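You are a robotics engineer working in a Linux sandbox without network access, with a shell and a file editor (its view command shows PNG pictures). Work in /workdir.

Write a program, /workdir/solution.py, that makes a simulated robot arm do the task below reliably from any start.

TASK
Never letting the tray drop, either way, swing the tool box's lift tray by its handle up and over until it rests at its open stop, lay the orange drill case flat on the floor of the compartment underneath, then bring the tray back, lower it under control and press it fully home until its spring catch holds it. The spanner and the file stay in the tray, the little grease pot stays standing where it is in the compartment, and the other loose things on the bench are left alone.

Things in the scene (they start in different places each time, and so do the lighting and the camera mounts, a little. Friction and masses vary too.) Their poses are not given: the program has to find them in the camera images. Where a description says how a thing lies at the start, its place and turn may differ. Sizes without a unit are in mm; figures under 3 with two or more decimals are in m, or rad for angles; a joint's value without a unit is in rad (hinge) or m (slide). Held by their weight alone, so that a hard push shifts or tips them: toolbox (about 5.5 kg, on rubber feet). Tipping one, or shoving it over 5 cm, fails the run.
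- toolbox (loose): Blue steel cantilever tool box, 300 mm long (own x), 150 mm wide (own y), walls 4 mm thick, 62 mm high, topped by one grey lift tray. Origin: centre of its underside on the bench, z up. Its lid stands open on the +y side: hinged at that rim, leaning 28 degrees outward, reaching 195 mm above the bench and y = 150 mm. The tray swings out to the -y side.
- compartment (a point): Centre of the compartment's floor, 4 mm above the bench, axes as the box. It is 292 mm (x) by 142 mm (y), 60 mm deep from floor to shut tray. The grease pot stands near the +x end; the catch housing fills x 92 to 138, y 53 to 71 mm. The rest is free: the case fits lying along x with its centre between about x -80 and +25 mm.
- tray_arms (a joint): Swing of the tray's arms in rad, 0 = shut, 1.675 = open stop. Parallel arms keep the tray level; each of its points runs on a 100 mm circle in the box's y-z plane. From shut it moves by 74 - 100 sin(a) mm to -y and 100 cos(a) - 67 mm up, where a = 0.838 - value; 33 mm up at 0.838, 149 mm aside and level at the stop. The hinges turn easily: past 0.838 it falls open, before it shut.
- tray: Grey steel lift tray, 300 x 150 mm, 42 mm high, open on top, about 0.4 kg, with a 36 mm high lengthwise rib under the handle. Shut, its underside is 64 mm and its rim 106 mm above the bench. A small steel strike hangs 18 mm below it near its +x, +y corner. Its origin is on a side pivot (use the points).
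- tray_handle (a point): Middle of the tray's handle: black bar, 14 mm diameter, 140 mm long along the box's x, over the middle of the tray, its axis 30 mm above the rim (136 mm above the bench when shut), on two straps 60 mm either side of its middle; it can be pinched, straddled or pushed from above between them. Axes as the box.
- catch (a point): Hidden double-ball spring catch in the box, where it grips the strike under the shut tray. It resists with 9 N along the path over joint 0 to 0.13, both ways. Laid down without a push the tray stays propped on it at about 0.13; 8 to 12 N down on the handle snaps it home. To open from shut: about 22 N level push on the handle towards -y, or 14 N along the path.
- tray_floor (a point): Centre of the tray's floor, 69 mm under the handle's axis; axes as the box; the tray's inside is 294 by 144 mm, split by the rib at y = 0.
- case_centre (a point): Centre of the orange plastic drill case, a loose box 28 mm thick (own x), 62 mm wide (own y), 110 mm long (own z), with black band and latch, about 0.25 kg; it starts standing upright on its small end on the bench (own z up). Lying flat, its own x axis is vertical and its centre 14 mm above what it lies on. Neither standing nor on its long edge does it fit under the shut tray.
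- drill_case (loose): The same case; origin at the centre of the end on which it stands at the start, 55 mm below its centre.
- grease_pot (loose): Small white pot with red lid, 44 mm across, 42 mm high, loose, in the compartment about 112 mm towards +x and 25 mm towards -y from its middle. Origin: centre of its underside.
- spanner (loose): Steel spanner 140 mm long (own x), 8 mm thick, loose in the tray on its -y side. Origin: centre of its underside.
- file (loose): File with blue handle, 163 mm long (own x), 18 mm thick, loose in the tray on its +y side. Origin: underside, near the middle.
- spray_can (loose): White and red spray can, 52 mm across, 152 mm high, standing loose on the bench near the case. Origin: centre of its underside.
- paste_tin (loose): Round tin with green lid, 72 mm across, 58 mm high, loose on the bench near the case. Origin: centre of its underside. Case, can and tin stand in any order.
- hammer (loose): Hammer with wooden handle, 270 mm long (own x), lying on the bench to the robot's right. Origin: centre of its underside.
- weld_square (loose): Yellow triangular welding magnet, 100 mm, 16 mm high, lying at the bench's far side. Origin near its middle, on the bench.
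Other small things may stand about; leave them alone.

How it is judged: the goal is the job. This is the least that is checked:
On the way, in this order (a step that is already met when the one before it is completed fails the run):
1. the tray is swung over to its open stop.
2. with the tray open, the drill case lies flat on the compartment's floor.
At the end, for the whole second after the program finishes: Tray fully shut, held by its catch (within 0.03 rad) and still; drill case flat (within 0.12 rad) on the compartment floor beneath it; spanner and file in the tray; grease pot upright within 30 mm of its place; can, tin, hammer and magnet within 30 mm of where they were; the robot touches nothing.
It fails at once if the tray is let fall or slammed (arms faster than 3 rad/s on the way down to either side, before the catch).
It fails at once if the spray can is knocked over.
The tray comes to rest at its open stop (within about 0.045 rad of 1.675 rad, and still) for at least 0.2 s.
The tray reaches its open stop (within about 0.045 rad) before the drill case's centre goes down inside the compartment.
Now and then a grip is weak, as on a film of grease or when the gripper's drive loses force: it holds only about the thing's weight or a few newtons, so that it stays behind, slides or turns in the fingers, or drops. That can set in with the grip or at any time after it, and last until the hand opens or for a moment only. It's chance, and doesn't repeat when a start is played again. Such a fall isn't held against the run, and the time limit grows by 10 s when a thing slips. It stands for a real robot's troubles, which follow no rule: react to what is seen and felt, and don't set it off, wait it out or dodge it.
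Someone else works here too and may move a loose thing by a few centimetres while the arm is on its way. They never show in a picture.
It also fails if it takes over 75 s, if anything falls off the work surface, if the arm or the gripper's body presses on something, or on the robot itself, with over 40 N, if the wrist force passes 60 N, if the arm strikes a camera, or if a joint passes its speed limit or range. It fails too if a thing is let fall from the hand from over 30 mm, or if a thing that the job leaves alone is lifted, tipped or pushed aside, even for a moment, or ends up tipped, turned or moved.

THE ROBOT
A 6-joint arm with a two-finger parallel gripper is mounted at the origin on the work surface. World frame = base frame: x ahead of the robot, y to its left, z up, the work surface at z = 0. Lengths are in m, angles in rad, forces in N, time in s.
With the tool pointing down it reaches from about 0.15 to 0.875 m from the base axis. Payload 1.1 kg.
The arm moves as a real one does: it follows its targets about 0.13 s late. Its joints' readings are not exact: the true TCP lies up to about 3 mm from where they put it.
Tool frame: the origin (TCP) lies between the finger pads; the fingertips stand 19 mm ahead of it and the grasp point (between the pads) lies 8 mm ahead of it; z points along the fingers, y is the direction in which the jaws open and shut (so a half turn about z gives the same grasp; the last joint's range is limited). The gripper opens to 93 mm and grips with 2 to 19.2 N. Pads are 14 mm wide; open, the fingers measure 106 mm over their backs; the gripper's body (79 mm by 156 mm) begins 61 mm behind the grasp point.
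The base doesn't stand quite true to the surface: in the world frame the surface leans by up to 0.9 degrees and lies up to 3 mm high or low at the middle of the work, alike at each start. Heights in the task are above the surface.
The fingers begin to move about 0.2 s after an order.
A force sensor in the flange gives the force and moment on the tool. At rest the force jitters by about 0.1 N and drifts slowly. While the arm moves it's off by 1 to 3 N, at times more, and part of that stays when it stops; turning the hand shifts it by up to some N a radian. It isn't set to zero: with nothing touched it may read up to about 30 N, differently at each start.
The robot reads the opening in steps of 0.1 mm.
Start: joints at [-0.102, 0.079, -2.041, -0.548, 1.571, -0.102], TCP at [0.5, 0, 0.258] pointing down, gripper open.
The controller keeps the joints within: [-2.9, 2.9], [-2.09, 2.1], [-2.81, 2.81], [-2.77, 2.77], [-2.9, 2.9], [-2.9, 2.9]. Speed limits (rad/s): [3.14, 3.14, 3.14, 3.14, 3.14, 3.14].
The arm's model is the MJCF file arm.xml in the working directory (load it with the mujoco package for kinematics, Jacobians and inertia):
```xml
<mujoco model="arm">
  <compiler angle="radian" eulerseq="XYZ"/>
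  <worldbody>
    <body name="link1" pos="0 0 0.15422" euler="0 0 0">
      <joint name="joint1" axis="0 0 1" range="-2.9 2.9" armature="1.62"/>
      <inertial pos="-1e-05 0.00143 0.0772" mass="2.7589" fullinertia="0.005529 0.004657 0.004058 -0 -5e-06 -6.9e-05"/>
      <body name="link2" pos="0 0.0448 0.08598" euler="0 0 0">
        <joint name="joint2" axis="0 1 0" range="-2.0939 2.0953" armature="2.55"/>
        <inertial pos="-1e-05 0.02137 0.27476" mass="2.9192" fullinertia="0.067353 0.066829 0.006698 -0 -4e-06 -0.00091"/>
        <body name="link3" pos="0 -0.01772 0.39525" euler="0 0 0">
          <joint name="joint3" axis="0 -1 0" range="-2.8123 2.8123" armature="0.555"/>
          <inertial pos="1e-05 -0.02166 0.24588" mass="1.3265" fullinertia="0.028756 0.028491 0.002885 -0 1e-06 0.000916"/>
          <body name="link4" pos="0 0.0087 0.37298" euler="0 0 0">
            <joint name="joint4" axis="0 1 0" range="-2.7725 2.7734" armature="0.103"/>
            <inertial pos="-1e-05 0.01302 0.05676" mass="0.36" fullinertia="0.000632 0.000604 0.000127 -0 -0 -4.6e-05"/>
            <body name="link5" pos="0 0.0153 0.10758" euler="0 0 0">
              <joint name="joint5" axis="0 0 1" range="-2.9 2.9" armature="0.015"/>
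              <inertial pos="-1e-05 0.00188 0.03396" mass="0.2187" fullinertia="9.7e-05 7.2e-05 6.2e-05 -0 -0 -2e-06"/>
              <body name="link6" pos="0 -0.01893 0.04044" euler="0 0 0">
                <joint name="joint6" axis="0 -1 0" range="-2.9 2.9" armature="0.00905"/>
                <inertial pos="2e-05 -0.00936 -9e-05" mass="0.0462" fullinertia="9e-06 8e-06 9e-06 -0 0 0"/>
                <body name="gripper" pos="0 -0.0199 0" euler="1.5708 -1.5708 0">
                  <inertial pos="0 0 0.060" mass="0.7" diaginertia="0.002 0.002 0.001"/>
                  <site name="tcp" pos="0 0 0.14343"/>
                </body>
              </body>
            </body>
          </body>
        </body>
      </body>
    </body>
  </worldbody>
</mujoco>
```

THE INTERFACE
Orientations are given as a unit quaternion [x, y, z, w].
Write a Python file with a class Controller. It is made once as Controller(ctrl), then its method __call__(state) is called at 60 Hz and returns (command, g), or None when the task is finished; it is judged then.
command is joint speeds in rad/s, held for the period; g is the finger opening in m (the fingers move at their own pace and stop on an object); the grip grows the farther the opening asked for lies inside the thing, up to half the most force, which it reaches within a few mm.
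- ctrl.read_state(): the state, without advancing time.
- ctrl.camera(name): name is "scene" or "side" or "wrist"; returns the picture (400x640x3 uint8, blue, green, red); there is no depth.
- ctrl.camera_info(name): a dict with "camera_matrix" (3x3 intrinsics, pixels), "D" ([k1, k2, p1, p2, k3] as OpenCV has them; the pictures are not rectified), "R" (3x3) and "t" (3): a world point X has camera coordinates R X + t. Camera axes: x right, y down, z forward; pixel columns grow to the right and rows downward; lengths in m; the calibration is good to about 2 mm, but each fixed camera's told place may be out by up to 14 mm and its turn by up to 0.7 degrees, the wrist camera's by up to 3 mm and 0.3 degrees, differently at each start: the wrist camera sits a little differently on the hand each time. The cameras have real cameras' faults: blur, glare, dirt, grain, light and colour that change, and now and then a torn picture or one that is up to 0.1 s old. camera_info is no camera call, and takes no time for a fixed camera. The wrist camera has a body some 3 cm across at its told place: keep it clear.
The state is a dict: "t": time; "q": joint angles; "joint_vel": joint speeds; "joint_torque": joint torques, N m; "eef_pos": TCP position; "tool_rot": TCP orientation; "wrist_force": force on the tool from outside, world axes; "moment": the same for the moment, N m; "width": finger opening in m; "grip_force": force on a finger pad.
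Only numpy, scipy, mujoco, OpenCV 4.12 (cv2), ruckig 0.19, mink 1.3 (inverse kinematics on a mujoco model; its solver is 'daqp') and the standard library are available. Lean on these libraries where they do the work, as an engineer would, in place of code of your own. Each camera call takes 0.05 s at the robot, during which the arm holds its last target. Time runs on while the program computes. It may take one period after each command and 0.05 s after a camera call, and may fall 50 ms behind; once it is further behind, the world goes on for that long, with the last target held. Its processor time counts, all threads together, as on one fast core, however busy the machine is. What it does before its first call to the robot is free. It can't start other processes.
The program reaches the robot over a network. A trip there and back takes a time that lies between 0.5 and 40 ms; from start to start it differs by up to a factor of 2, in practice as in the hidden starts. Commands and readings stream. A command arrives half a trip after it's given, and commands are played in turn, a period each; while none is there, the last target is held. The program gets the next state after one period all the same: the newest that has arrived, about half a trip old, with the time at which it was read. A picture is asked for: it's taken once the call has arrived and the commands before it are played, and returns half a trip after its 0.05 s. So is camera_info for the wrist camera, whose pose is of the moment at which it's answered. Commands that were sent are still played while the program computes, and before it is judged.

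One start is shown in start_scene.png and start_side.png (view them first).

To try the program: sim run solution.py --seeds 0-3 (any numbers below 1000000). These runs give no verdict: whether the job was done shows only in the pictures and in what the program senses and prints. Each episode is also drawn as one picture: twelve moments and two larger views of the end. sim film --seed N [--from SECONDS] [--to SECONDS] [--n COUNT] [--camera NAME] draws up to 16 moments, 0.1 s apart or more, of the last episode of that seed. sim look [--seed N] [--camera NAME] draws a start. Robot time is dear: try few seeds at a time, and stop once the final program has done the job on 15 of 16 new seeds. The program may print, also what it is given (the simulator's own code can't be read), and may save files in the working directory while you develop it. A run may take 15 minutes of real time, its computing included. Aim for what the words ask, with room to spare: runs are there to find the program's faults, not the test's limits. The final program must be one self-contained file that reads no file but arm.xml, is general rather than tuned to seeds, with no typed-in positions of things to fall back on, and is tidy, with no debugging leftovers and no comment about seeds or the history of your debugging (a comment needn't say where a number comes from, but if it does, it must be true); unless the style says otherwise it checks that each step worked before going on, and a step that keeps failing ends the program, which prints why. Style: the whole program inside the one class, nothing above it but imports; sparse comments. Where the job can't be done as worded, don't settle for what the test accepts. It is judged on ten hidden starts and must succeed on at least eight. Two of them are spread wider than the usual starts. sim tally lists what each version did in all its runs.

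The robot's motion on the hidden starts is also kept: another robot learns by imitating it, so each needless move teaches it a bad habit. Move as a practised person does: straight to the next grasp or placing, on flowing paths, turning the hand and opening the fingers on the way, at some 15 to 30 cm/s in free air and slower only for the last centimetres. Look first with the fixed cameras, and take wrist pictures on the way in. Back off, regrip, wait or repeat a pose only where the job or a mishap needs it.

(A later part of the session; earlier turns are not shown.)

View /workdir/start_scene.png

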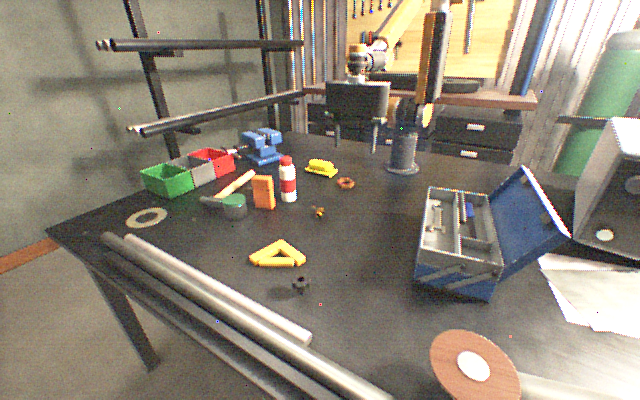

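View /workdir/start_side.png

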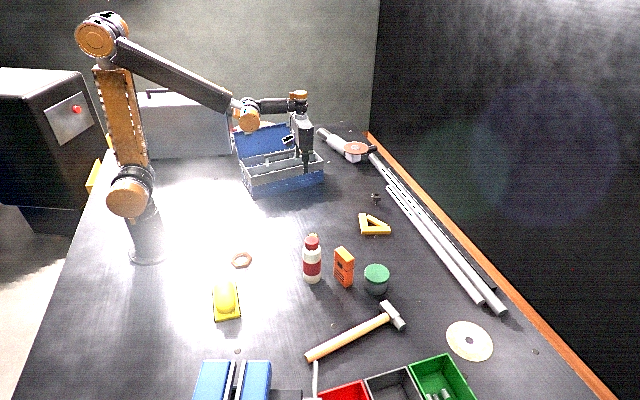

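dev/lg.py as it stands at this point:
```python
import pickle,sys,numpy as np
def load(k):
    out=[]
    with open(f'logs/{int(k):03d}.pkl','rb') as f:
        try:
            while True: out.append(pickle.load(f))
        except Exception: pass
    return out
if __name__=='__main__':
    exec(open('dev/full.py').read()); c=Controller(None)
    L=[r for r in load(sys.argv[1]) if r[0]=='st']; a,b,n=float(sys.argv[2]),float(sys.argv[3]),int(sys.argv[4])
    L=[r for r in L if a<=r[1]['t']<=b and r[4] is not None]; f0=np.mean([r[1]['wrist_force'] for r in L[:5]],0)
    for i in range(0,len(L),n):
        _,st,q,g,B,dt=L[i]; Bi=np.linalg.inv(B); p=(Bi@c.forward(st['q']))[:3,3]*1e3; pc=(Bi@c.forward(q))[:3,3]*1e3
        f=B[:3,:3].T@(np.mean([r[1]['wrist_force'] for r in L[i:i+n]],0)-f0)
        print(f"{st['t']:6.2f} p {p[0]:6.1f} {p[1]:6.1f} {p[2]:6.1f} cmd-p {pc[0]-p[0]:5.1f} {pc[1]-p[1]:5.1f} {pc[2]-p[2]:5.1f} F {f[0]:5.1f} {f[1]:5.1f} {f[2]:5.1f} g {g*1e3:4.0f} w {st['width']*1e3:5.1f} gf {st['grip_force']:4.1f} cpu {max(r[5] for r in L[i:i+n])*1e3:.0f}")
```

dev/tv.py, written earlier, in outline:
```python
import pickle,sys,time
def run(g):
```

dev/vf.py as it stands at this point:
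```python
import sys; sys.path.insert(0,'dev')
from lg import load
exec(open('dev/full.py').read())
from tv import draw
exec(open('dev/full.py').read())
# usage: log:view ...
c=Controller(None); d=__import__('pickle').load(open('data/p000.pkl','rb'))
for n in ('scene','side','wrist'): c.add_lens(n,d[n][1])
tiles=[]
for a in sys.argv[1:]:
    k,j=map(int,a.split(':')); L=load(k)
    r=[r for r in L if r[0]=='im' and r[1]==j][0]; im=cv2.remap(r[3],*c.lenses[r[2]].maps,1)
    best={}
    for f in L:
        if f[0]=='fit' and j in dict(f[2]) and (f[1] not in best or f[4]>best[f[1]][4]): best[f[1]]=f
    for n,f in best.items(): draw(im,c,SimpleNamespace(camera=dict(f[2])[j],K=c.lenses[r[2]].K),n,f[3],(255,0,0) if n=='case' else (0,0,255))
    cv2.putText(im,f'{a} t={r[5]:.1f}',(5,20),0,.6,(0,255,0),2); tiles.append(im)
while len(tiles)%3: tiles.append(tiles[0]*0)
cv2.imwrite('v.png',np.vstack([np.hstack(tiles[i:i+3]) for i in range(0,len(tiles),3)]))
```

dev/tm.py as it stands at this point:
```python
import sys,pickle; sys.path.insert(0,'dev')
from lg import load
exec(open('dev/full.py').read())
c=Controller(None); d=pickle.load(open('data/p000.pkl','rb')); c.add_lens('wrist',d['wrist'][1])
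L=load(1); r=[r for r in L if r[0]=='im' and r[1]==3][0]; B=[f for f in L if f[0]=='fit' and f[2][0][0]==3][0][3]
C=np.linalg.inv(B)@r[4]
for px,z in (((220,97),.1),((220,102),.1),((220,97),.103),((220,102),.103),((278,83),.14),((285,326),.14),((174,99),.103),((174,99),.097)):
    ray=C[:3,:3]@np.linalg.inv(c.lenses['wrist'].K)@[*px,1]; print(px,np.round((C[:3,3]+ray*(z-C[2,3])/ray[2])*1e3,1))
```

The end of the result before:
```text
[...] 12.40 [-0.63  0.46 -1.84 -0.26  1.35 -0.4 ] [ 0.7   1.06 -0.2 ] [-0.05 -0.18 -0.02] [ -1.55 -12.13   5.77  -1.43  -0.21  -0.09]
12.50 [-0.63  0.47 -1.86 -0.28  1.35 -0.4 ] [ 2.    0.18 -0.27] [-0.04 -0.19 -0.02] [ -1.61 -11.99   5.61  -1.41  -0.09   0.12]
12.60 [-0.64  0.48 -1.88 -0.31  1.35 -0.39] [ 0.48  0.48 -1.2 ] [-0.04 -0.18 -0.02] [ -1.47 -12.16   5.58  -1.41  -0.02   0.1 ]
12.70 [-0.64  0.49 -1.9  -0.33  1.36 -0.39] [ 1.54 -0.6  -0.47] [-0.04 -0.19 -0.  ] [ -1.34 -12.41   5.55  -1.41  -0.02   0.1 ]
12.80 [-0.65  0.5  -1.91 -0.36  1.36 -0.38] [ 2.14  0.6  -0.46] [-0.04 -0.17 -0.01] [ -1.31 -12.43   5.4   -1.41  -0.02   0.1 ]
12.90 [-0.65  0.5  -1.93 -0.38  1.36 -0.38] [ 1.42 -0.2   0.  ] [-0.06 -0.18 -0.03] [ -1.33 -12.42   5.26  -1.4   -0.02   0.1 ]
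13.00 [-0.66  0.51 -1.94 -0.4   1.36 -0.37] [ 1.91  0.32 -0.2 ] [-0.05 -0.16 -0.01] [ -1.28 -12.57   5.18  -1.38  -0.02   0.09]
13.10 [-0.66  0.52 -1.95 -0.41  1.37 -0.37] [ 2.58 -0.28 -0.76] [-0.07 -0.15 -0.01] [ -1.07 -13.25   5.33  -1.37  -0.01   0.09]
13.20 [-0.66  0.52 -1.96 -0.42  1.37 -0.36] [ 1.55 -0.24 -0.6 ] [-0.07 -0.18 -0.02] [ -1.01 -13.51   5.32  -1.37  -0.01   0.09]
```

```bash
cd /workdir && cat > dev/t12.py <<'E'
import sys; sys.path.insert(0,'dev')
from lg import load
exec(open('dev/full.py').read())
import pickle
def run(g):
    try:
        while True: next(g)
    except StopIteration as e: return e.value
c=Controller(None); d=pickle.load(open('data/p000.pkl','rb'))
for n in ('scene','side','wrist'): c.add_lens(n,d[n][1])
E=[]
for k in list(range(5,21))+list(range(22,32))+[34,35]:
    L=load(k); ims={r[1]:r for r in L if r[0]=='im'}; vs={r[1]:r for r in L if r[0]=='view'}
    F=[f for f in L if f[0]=='fit']
    reg=[f for f in F if f[1]==1.675 and f[6][0]==.035][:2]
    w=[f for f in F if f[1]=='case' and f[6][0]==.06][0]; truth=w[3]
    views=[];cams=[];offs=[]
    for f in reg:
        j=f[2][0][0]; c.add_lens(ims[j][2],ims[j][6]); cam=f[2][0][1]
        v=run(c.develop(ims[j][2],ims[j][3],cam)); v.q,v.width=vs[j][2:4]; views.append(v); cams.append(cam); box=f[5]
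        c.poses=dict(vs[j][4]); c.poses['box']=box; c.tray=1.675
        offs.append(f[3][:3,3]-box[:3,3])
    res=[]
    for mode in ('none','flat','perp','rot','mix','mix.7'):
        for v,cam,o in zip(views,cams,offs):
            s=box[:3,3]+(0,-.04,.08)-cam[:3,3]; D=np.linalg.norm(s); s/=D; p=o-s*(o@s)
            a,b={'none':(0,0),'flat':(0,0),'perp':(1,0),'rot':(0,1),'mix':(.5,.5),'mix.7':(.35,.35)}[mode]
            v.camera=c.pose(cam[:3,3]-(o if mode=='flat' else a*p),c.turn(-b*np.cross(s,p)/D)@cam[:3,:3])
        T,sc=run(c.fit('case',views,c.pose((*truth[:2,3],.055),truth[:3,:3]),(.06,.06,0,0,0,.4),5,80,600))
        res.append(np.linalg.norm((T-truth)[:2,3])*1e3)
    E.append(res); print(k,np.round(res).astype(int),np.round(np.array(offs)[:,:2].ravel()*1e3).astype(int))
E=np.array(E); print(np.median(E,0),E.mean(0))
E
OPENBLAS_NUM_THREADS=1 python dev/t12.py; cat dev/mc.py
```

```text
5 [10  2  3  3  3  4] [-21  -7  -9  -8]
6 [5 4 3 3 3 3] [ 5  3  2 -6]
7 [28  9 11 15 13 18] [ 20   0  -4 -30]
8 [52  7  2  2  2  2] [-6 -6 -9 15]
9 [14  5  7  6  7  9] [-5  5 -9  8]
10 [4 3 4 5 4 2] [ 2 -6  7 14]
11 [19 12 11 11 11 12] [ 0  8 -1 26]
12 [20 30 30 30 29 24] [ 16 -18  18   7]
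13 [10 10  9  5  7  6] [  5   5 -19   3]
14 [18 28 28 26 27 23] [ -8   1 -17   1]
15 [31 36 36 33 35 34] [-3  5 -8 -3]
16 [13  5  4  5  4  6] [  2   7 -10 -10]
17 [ 9 20 14 12 14 12] [13  4 -6 -8]
18 [34 12  5  4  4  6] [24 14  2 -7]
19 [25 20 32 32 31 29] [25  9 -2 16]
20 [6 4 1 3 1 3] [  6   3 -10  -5]
22 [26 28 29 27 28 27] [ -1   0  -8 -16]
23 [18  4  5  7  6  8] [ -8  -8 -10 -18]
24 [14 10 10 11 10 11] [-6  1  5 -1]
25 [13  4  3  4  4  7] [-6  6  0 17]
26 [13  8  6  5  6  5] [  2   4 -15 -11]
27 [11 14  7  3  5  2] [ 14   2 -11 -24]
28 [17 11  5  7  6 10] [ -4   3 -11 -25]
29 [25 21 18 35 17 17] [ -5  -6  -9 -28]
30 [5 9 4 6 5 7] [ 6 -8 -3 34]
31 [17 10 17 18 15 46] [-5 -1 12  4]
34 [46 21 25 29 27 33] [-16  -3  18  14]
35 [14 34 29 33 32 17] [-10  11  28  27]
[15.43286773 10.07712878  8.01011624  7.13845631  6.78579782  9.24163131] [18.4250335  13.60584701 12.72390017 13.53455635 12.68710116 13.79978139]
exec(open('dev/rb.py').read())
rng=np.random.default_rng(int(sys.argv[1])); c=Controller(None); res=[]
from collections import Counter
C=Counter(); P=[]; T=[]; Z=[]; RM=[]
for it in range(int(sys.argv[2])):
    while True:
        B=c.pose((rng.uniform(.42,.62),rng.uniform(0,.31),0),c.turn([0,0,rng.uniform(-.4,.4)]))
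        cen=np.array([rng.uniform(.46,.6),rng.uniform(-.36,-.22)]); pts=cen+rng.uniform(-.14,.14,(3,2))
        d=[np.linalg.norm(pts[i]-pts[j]) for i,j in((0,1),(0,2),(1,2))]
        loc=(np.c_[pts,np.zeros(3)]-B[:3,3])@B[:3,:3]
        if min(d)>.08 and (loc[:,1]<-.224-.045).all(): break
    c.poses=dict(box=B,case=c.pose((*pts[0],.055),c.turn([0,0,rng.uniform(-.9,.8)])),can=c.pose((*pts[1],0)),tin=c.pose((*pts[2],0)))
    c.tray=1.675; c.halt(c.reach(c.handle_grasp())); c.back_off(.05); stage='plan'
    try:
        t=time.time(); p=run(c.plan_grasp()); T.append(time.time()-t)
        if p is None or p.cost>3.2: C['aside' if p else 'noplan']+=1; continue
        P.append(np.degrees(p.laying.pitch)); stage='arc1'; run(c.arc(p.qs[2],-p.grasp[:3,2],p.width)); r1=c.clearance([q for q,_ in c.path][6:],p.width)
        c.halt(p.qs[0]); c.load=p.load; c.back_off(.02,c.UP); c.leaving=(c.UP-p.grasp[:3,2])/2; stage='arc2'
        l=c.plan_laying(c.load,c.lead); run(c.arc(c.reach(c.pose(.07*c.UP)@l.poses[0]),c.UP,.062,c.load)); r2=c.clearance([q for q,_ in c.path],.062,c.load)
        Z.append(max(c.forward(q)[2,3] for q,_ in c.path)); qs=np.array([q for q,_ in c.path]); 
        if abs(np.diff(qs,axis=0)).max()>.5: C['jump']+=1
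        c.halt(c.reach(l.poses[-1])); c.poses['case']=B@c.pose((-.03,0,.018),np.array([[0,1,0],[0,0,1],[1,0,0]])); c.back_off(.06); stage='arc3'
        run(c.arc(c.reach(c.pose(.085*c.UP)@c.handle_grasp()),c.UP,.08)); r3=c.clearance([q for q,_ in c.path],.08); C['ok']+=1; RM.append((r1,r2,r3,p.room,l.room))
    except RuntimeError as e:
        C[stage]+=1; print(stage,e,{n:fm(x) for n,x in c.poses.items()},np.round(p.qs[0],2))
print(C,'pitch',np.percentile(P,[50,90,99]),'t',np.percentile(T,[50,90,99]),'z',np.percentile(Z,[10,50,90,100])); print(np.round(np.percentile(RM,[0,2,10,50],axis=0)*1e3))
```

```bash
cd /workdir && cat > dev/t13.py <<'E'
exec(open('dev/t12.py').read().split('E=[]')[0])
from tv import draw
tiles=[]
for k in (35,34,31):
    L=load(k); ims={r[1]:r for r in L if r[0]=='im'}; vs={r[1]:r for r in L if r[0]=='view'}
    f=[f for f in L if f[0]=='fit' and f[1]==1.675 and f[6][0]==.035][1]
    j=f[2][0][0]; c.add_lens(ims[j][2],ims[j][6]); cam=f[2][0][1]
    v=run(c.develop(ims[j][2],ims[j][3],cam)); v.q,v.width=vs[j][2:4]; c.poses=dict(vs[j][4]); c.poses['box']=box=f[5]; c.tray=1.675
    print(k,np.round((f[3]-box)[:3,3]*1e3),f[4])
    for n in (120,120,120,600,600,600):
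        T,s=run(c.fit(1.675,[v],box,(.035,.035,0,0,0,0),5,40,n)); print('  ',n,np.round((T-box)[:3,3]*1e3),round(s,2))
    im=cv2.remap(ims[j][3],*c.lenses['side'].maps,1); draw(im,c,v,1.675,f[3],(0,0,255)); tiles.append(cv2.resize(im[80:280,200:440],None,fx=3,fy=3))
cv2.imwrite('v.png',np.hstack(tiles))
E
OPENBLAS_NUM_THREADS=1 python dev/t13.py
```

View /workdir/v.png

```text
35 [28. 27.  0.] 1.7626275409353305
   120 [28. 27.  0.] 1.77
   120 [27. 27.  0.] 1.77
   120 [27. 27.  0.] 1.77
   600 [27. 27.  0.] 1.77
   600 [27. 26.  0.] 1.77
   600 [27. 27.  0.] 1.77
34 [18. 14.  0.] 1.0297651338439193
   120 [17. 14.  0.] 1.03
   120 [17. 14.  0.] 1.03
   120 [17. 14.  0.] 1.03
   600 [17. 14.  0.] 1.03
   600 [18. 14.  0.] 1.03
   600 [18. 14.  0.] 1.03
31 [12.  4.  0.] 1.828086926383639
   120 [12.  4.  0.] 1.82
   120 [12.  4.  0.] 1.82
   120 [12.  4.  0.] 1.82
   600 [12.  4.  0.] 1.82
   600 [12.  4.  0.] 1.82
   600 [12.  4.  0.] 1.83
```

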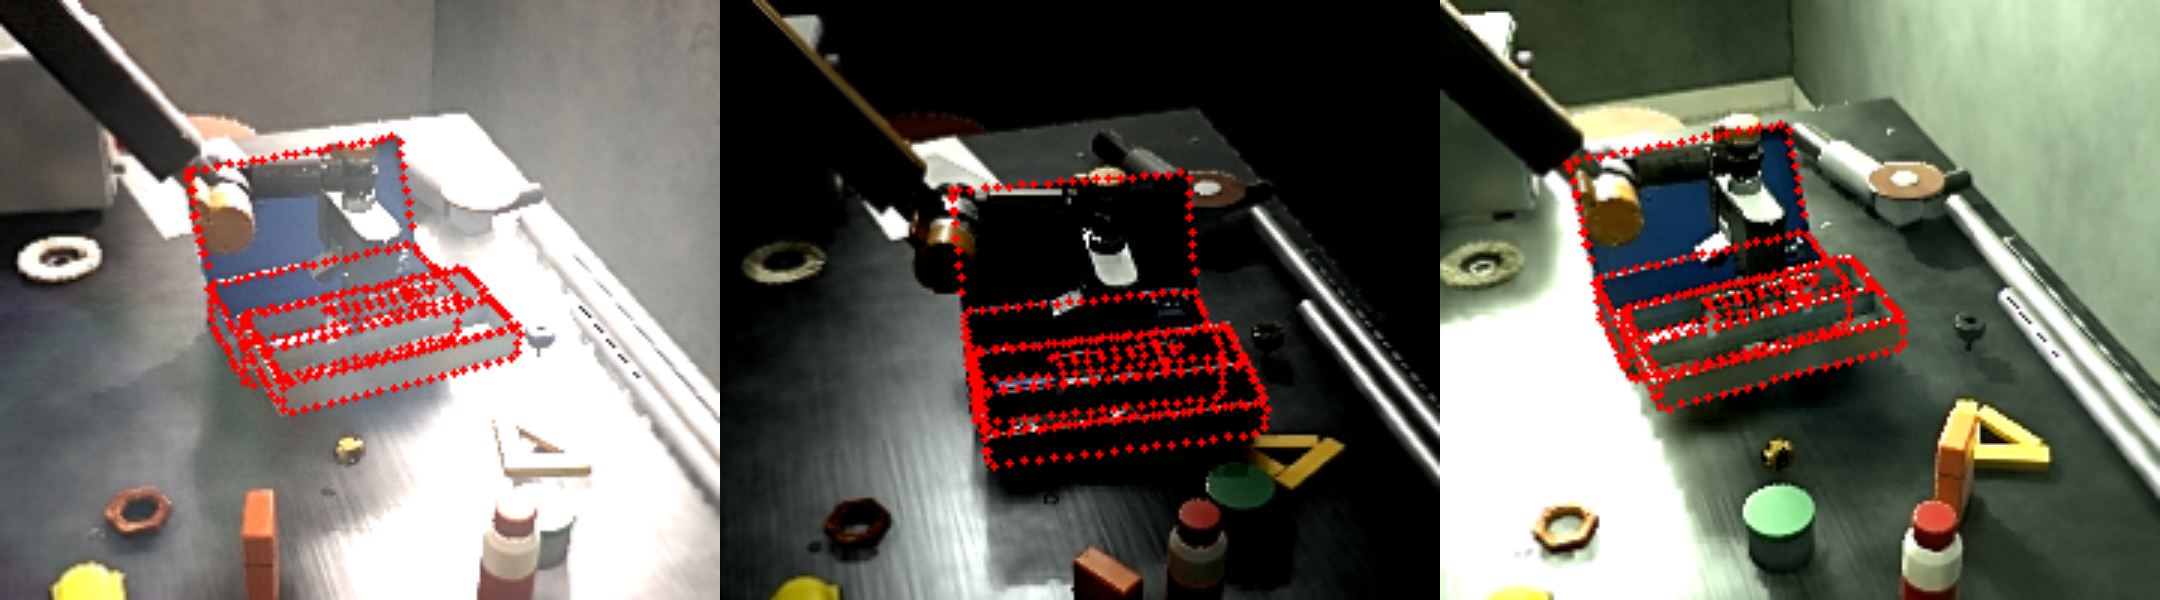

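```bash
cd /workdir && cat > dev/t14.py <<'E'
exec(open('dev/t12.py').read().split('E=[]')[0])
for k in (35,34,31,19):
    L=load(k); ims={r[1]:r for r in L if r[0]=='im'}; vs={r[1]:r for r in L if r[0]=='view'}
    F=[f for f in L if f[0]=='fit']
    box=[f for f in F if f[1]==1.675 and f[6][0]==.035][1][5]; truth=[f for f in F if f[1]=='case' and f[6][0]==.06][0][3]
    for j in sorted(vs):
        n=ims[j][2]
        if n=='wrist' or j>9: continue
        c.add_lens(n,ims[j][6]); cam=c.lenses[n].mount
        v=run(c.develop(n,ims[j][3],cam)); v.q,v.width=vs[j][2:4]; c.poses={**vs[5][4],'box':box}; c.tray=0 if j<3 else 1.675
        T,s=run(c.fit(c.tray,[v],box,(.05,.05,0,0,0,0),5,40,300)); C,s2=run(c.fit('case',[v],c.pose((*truth[:2,3],.055),truth[:3,:3]),(.06,.06,0,0,0,.2),5,60,500))
        print(k,j,n,np.round(cam[:3,3],2),'box',np.round((T-box)[:2,3]*1e3),round(s,2),'case',np.round((C-truth)[:2,3]*1e3),round(s2,2))
E
OPENBLAS_NUM_THREADS=1 python dev/t14.py
```

```text
35 0 scene [1.14 0.3  0.48] box [-11.  12.] 2.98 case [-20.   1.] 0.46
35 1 side [ 0.25 -1.    0.82] box [26. 29.] 1.74 case [-1. 12.] 0.3
35 4 scene [1.14 0.3  0.48] box [-10.  11.] 2.54 case [-21.  -0.] 0.37
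35 5 side [ 0.25 -1.    0.82] box [27. 27.] 1.77 case [-1. 12.] 0.32
35 8 scene [1.14 0.3  0.48] box [-10.  11.] 2.69 case [-20.   1.] 0.46
35 9 side [ 0.25 -1.    0.82] box [26. 28.] 1.1 case [-1. 13.] 0.34
34 0 scene [1.15 0.29 0.49] box [-15.  -2.] 2.41 case [-21.   7.] 0.46
34 1 side [ 0.29 -0.98  0.82] box [17. 16.] 0.65 case [27. 31.] 0.15
34 4 scene [1.15 0.29 0.49] box [-16.  -3.] 2.49 case [-20.   8.] 0.45
34 5 side [ 0.29 -0.98  0.82] box [18. 14.] 1.03 case [27. 31.] 0.14
34 8 scene [1.15 0.29 0.49] box [-16.  -3.] 2.64 case [26. 49.] 0.19
34 9 side [ 0.29 -0.98  0.82] box [17. 15.] 1.34 case [8. 3.] 0.14
31 0 scene [1.13 0.3  0.45] box [-3. -1.] 2.57 case [-12.   7.] 0.43
31 1 side [ 0.28 -0.98  0.83] box [11.  3.] 2.22 case [9. 6.] 0.18
31 4 scene [1.13 0.3  0.45] box [-6. -1.] 2.53 case [-14.   5.] 0.38
31 5 side [ 0.28 -0.98  0.83] box [12.  4.] 1.82 case [9. 7.] 0.18
31 9 scene [1.13 0.3  0.45] box [-5. -2.] 1.44 case [-29. -43.] -0.01
19 0 scene [1.15 0.28 0.47] box [20.  5.] 2.48 case [ 25. -13.] 0.42
19 1 side [ 0.26 -0.98  0.79] box [-2. 17.] 1.7 case [  8. -19.] 0.15
19 4 scene [1.15 0.28 0.47] box [25.  9.] 2.36 case [ 25. -13.] 0.4
19 5 side [ 0.26 -0.98  0.79] box [-2. 16.] 1.7 case [  8. -19.] 0.18
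19 8 scene [1.15 0.28 0.47] box [24.  9.] 2.32 case [-60.  60.] -0.04
19 9 side [ 0.26 -0.98  0.79] box [-2. 18.] 2.06 case [-59.  19.] 0.01
```

```bash
cd /workdir && grep "fit 0 \|fit 1.675" out.txt | head -12; python - <<'E'
import sys; sys.path.insert(0,'dev')
from lg import load
import numpy as np
for f in load(35):
    if f[0]=='fit' and not isinstance(f[1],str): print(f[1],[j for j,_ in f[2]],np.round(f[3][:3,3]*1e3),round(np.degrees(np.arctan2(f[3][1,0],f[3][0,0])),1),round(f[4],2),f[6])
E
OPENBLAS_NUM_THREADS=1 python dev/vf.py 35:2 35:3 35:12 35:0 35:1 35:6
```

View /workdir/v.png

```text
    2.22 fit 0 ['wrist3'] p=[532 158 -10] rv=[0.  0.  7.2] d=[ 0  6 -5] s=1.33
    20.22 fit 1.675 ['wrist12'] p=[552 156 -10] rv=[0.  0.  7.9] d=[20  2  0] s=1.59
    25.23 fit 0 ['wrist15'] p=[550 155  -7] rv=[0.  0.  7.3] d=[-2  0  3] s=1.14
    25.29 fit 1.675 ['wrist15'] p=[548 154  -8] rv=[0.  0.  7.3] d=[-4 -1  2] s=0.94
0 [0, 1] [534. 164.   0.] 7.8 4.15 (0.22, 0.3, 0, 0, 0, 0.8)
0 [2] [531. 152.  -5.] 7.7 1.51 (0.012, 0.03, 0.007, 0, 0, 0.05)
0 [3] [532. 158. -10.] 7.2 1.33 (0.025, 0.012, 0.005, 0, 0, 0.03)
0 [4] [521. 166. -10.] 7.2 2.24 (0.025, 0.025, 0, 0, 0, 0)
0 [5] [557. 169. -10.] 7.2 0.37 (0.025, 0.025, 0, 0, 0, 0)
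1.675 [4] [524. 160. -10.] 7.2 2.41 (0.025, 0.025, 0, 0, 0, 0)
1.675 [5] [556. 177. -10.] 7.2 1.64 (0.025, 0.025, 0, 0, 0, 0)
1.675 [4] [522. 165. -10.] 7.2 2.55 (0.035, 0.035, 0, 0, 0, 0)
1.675 [5] [560. 180. -10.] 7.2 1.76 (0.035, 0.035, 0, 0, 0, 0)
1.675 [12] [552. 156. -10.] 7.9 1.59 (0.025, 0.012, 0.005, 0, 0, 0.03)
0 [15] [550. 155.  -7.] 7.3 1.14 (0.004, 0.003, 0.003, 0, 0, 0.01)
0 [13] [531. 153. -10.] 7.9 2.86 (0.025, 0.025, 0, 0, 0, 0)
0 [14] [530. 156. -10.] 7.9 1.89 (0.025, 0.025, 0, 0, 0, 0)
0.13 [15] [554. 156. -12.] 7.3 0.85 (0.004, 0.003, 0.003, 0, 0, 0.01)
0.13 [13] [535. 154. -10.] 7.9 2.64 (0.025, 0.025, 0, 0, 0, 0)
0.13 [14] [528. 153. -10.] 7.9 1.88 (0.025, 0.025, 0, 0, 0, 0)
1.675 [15] [548. 154.  -8.] 7.3 0.94 (0.004, 0.003, 0.003, 0, 0, 0.01)
1.675 [13] [531. 154. -10.] 7.9 1.79 (0.025, 0.025, 0, 0, 0, 0)
1.675 [14] [530. 166. -10.] 7.9 1.2 (0.025, 0.025, 0, 0, 0, 0)
```

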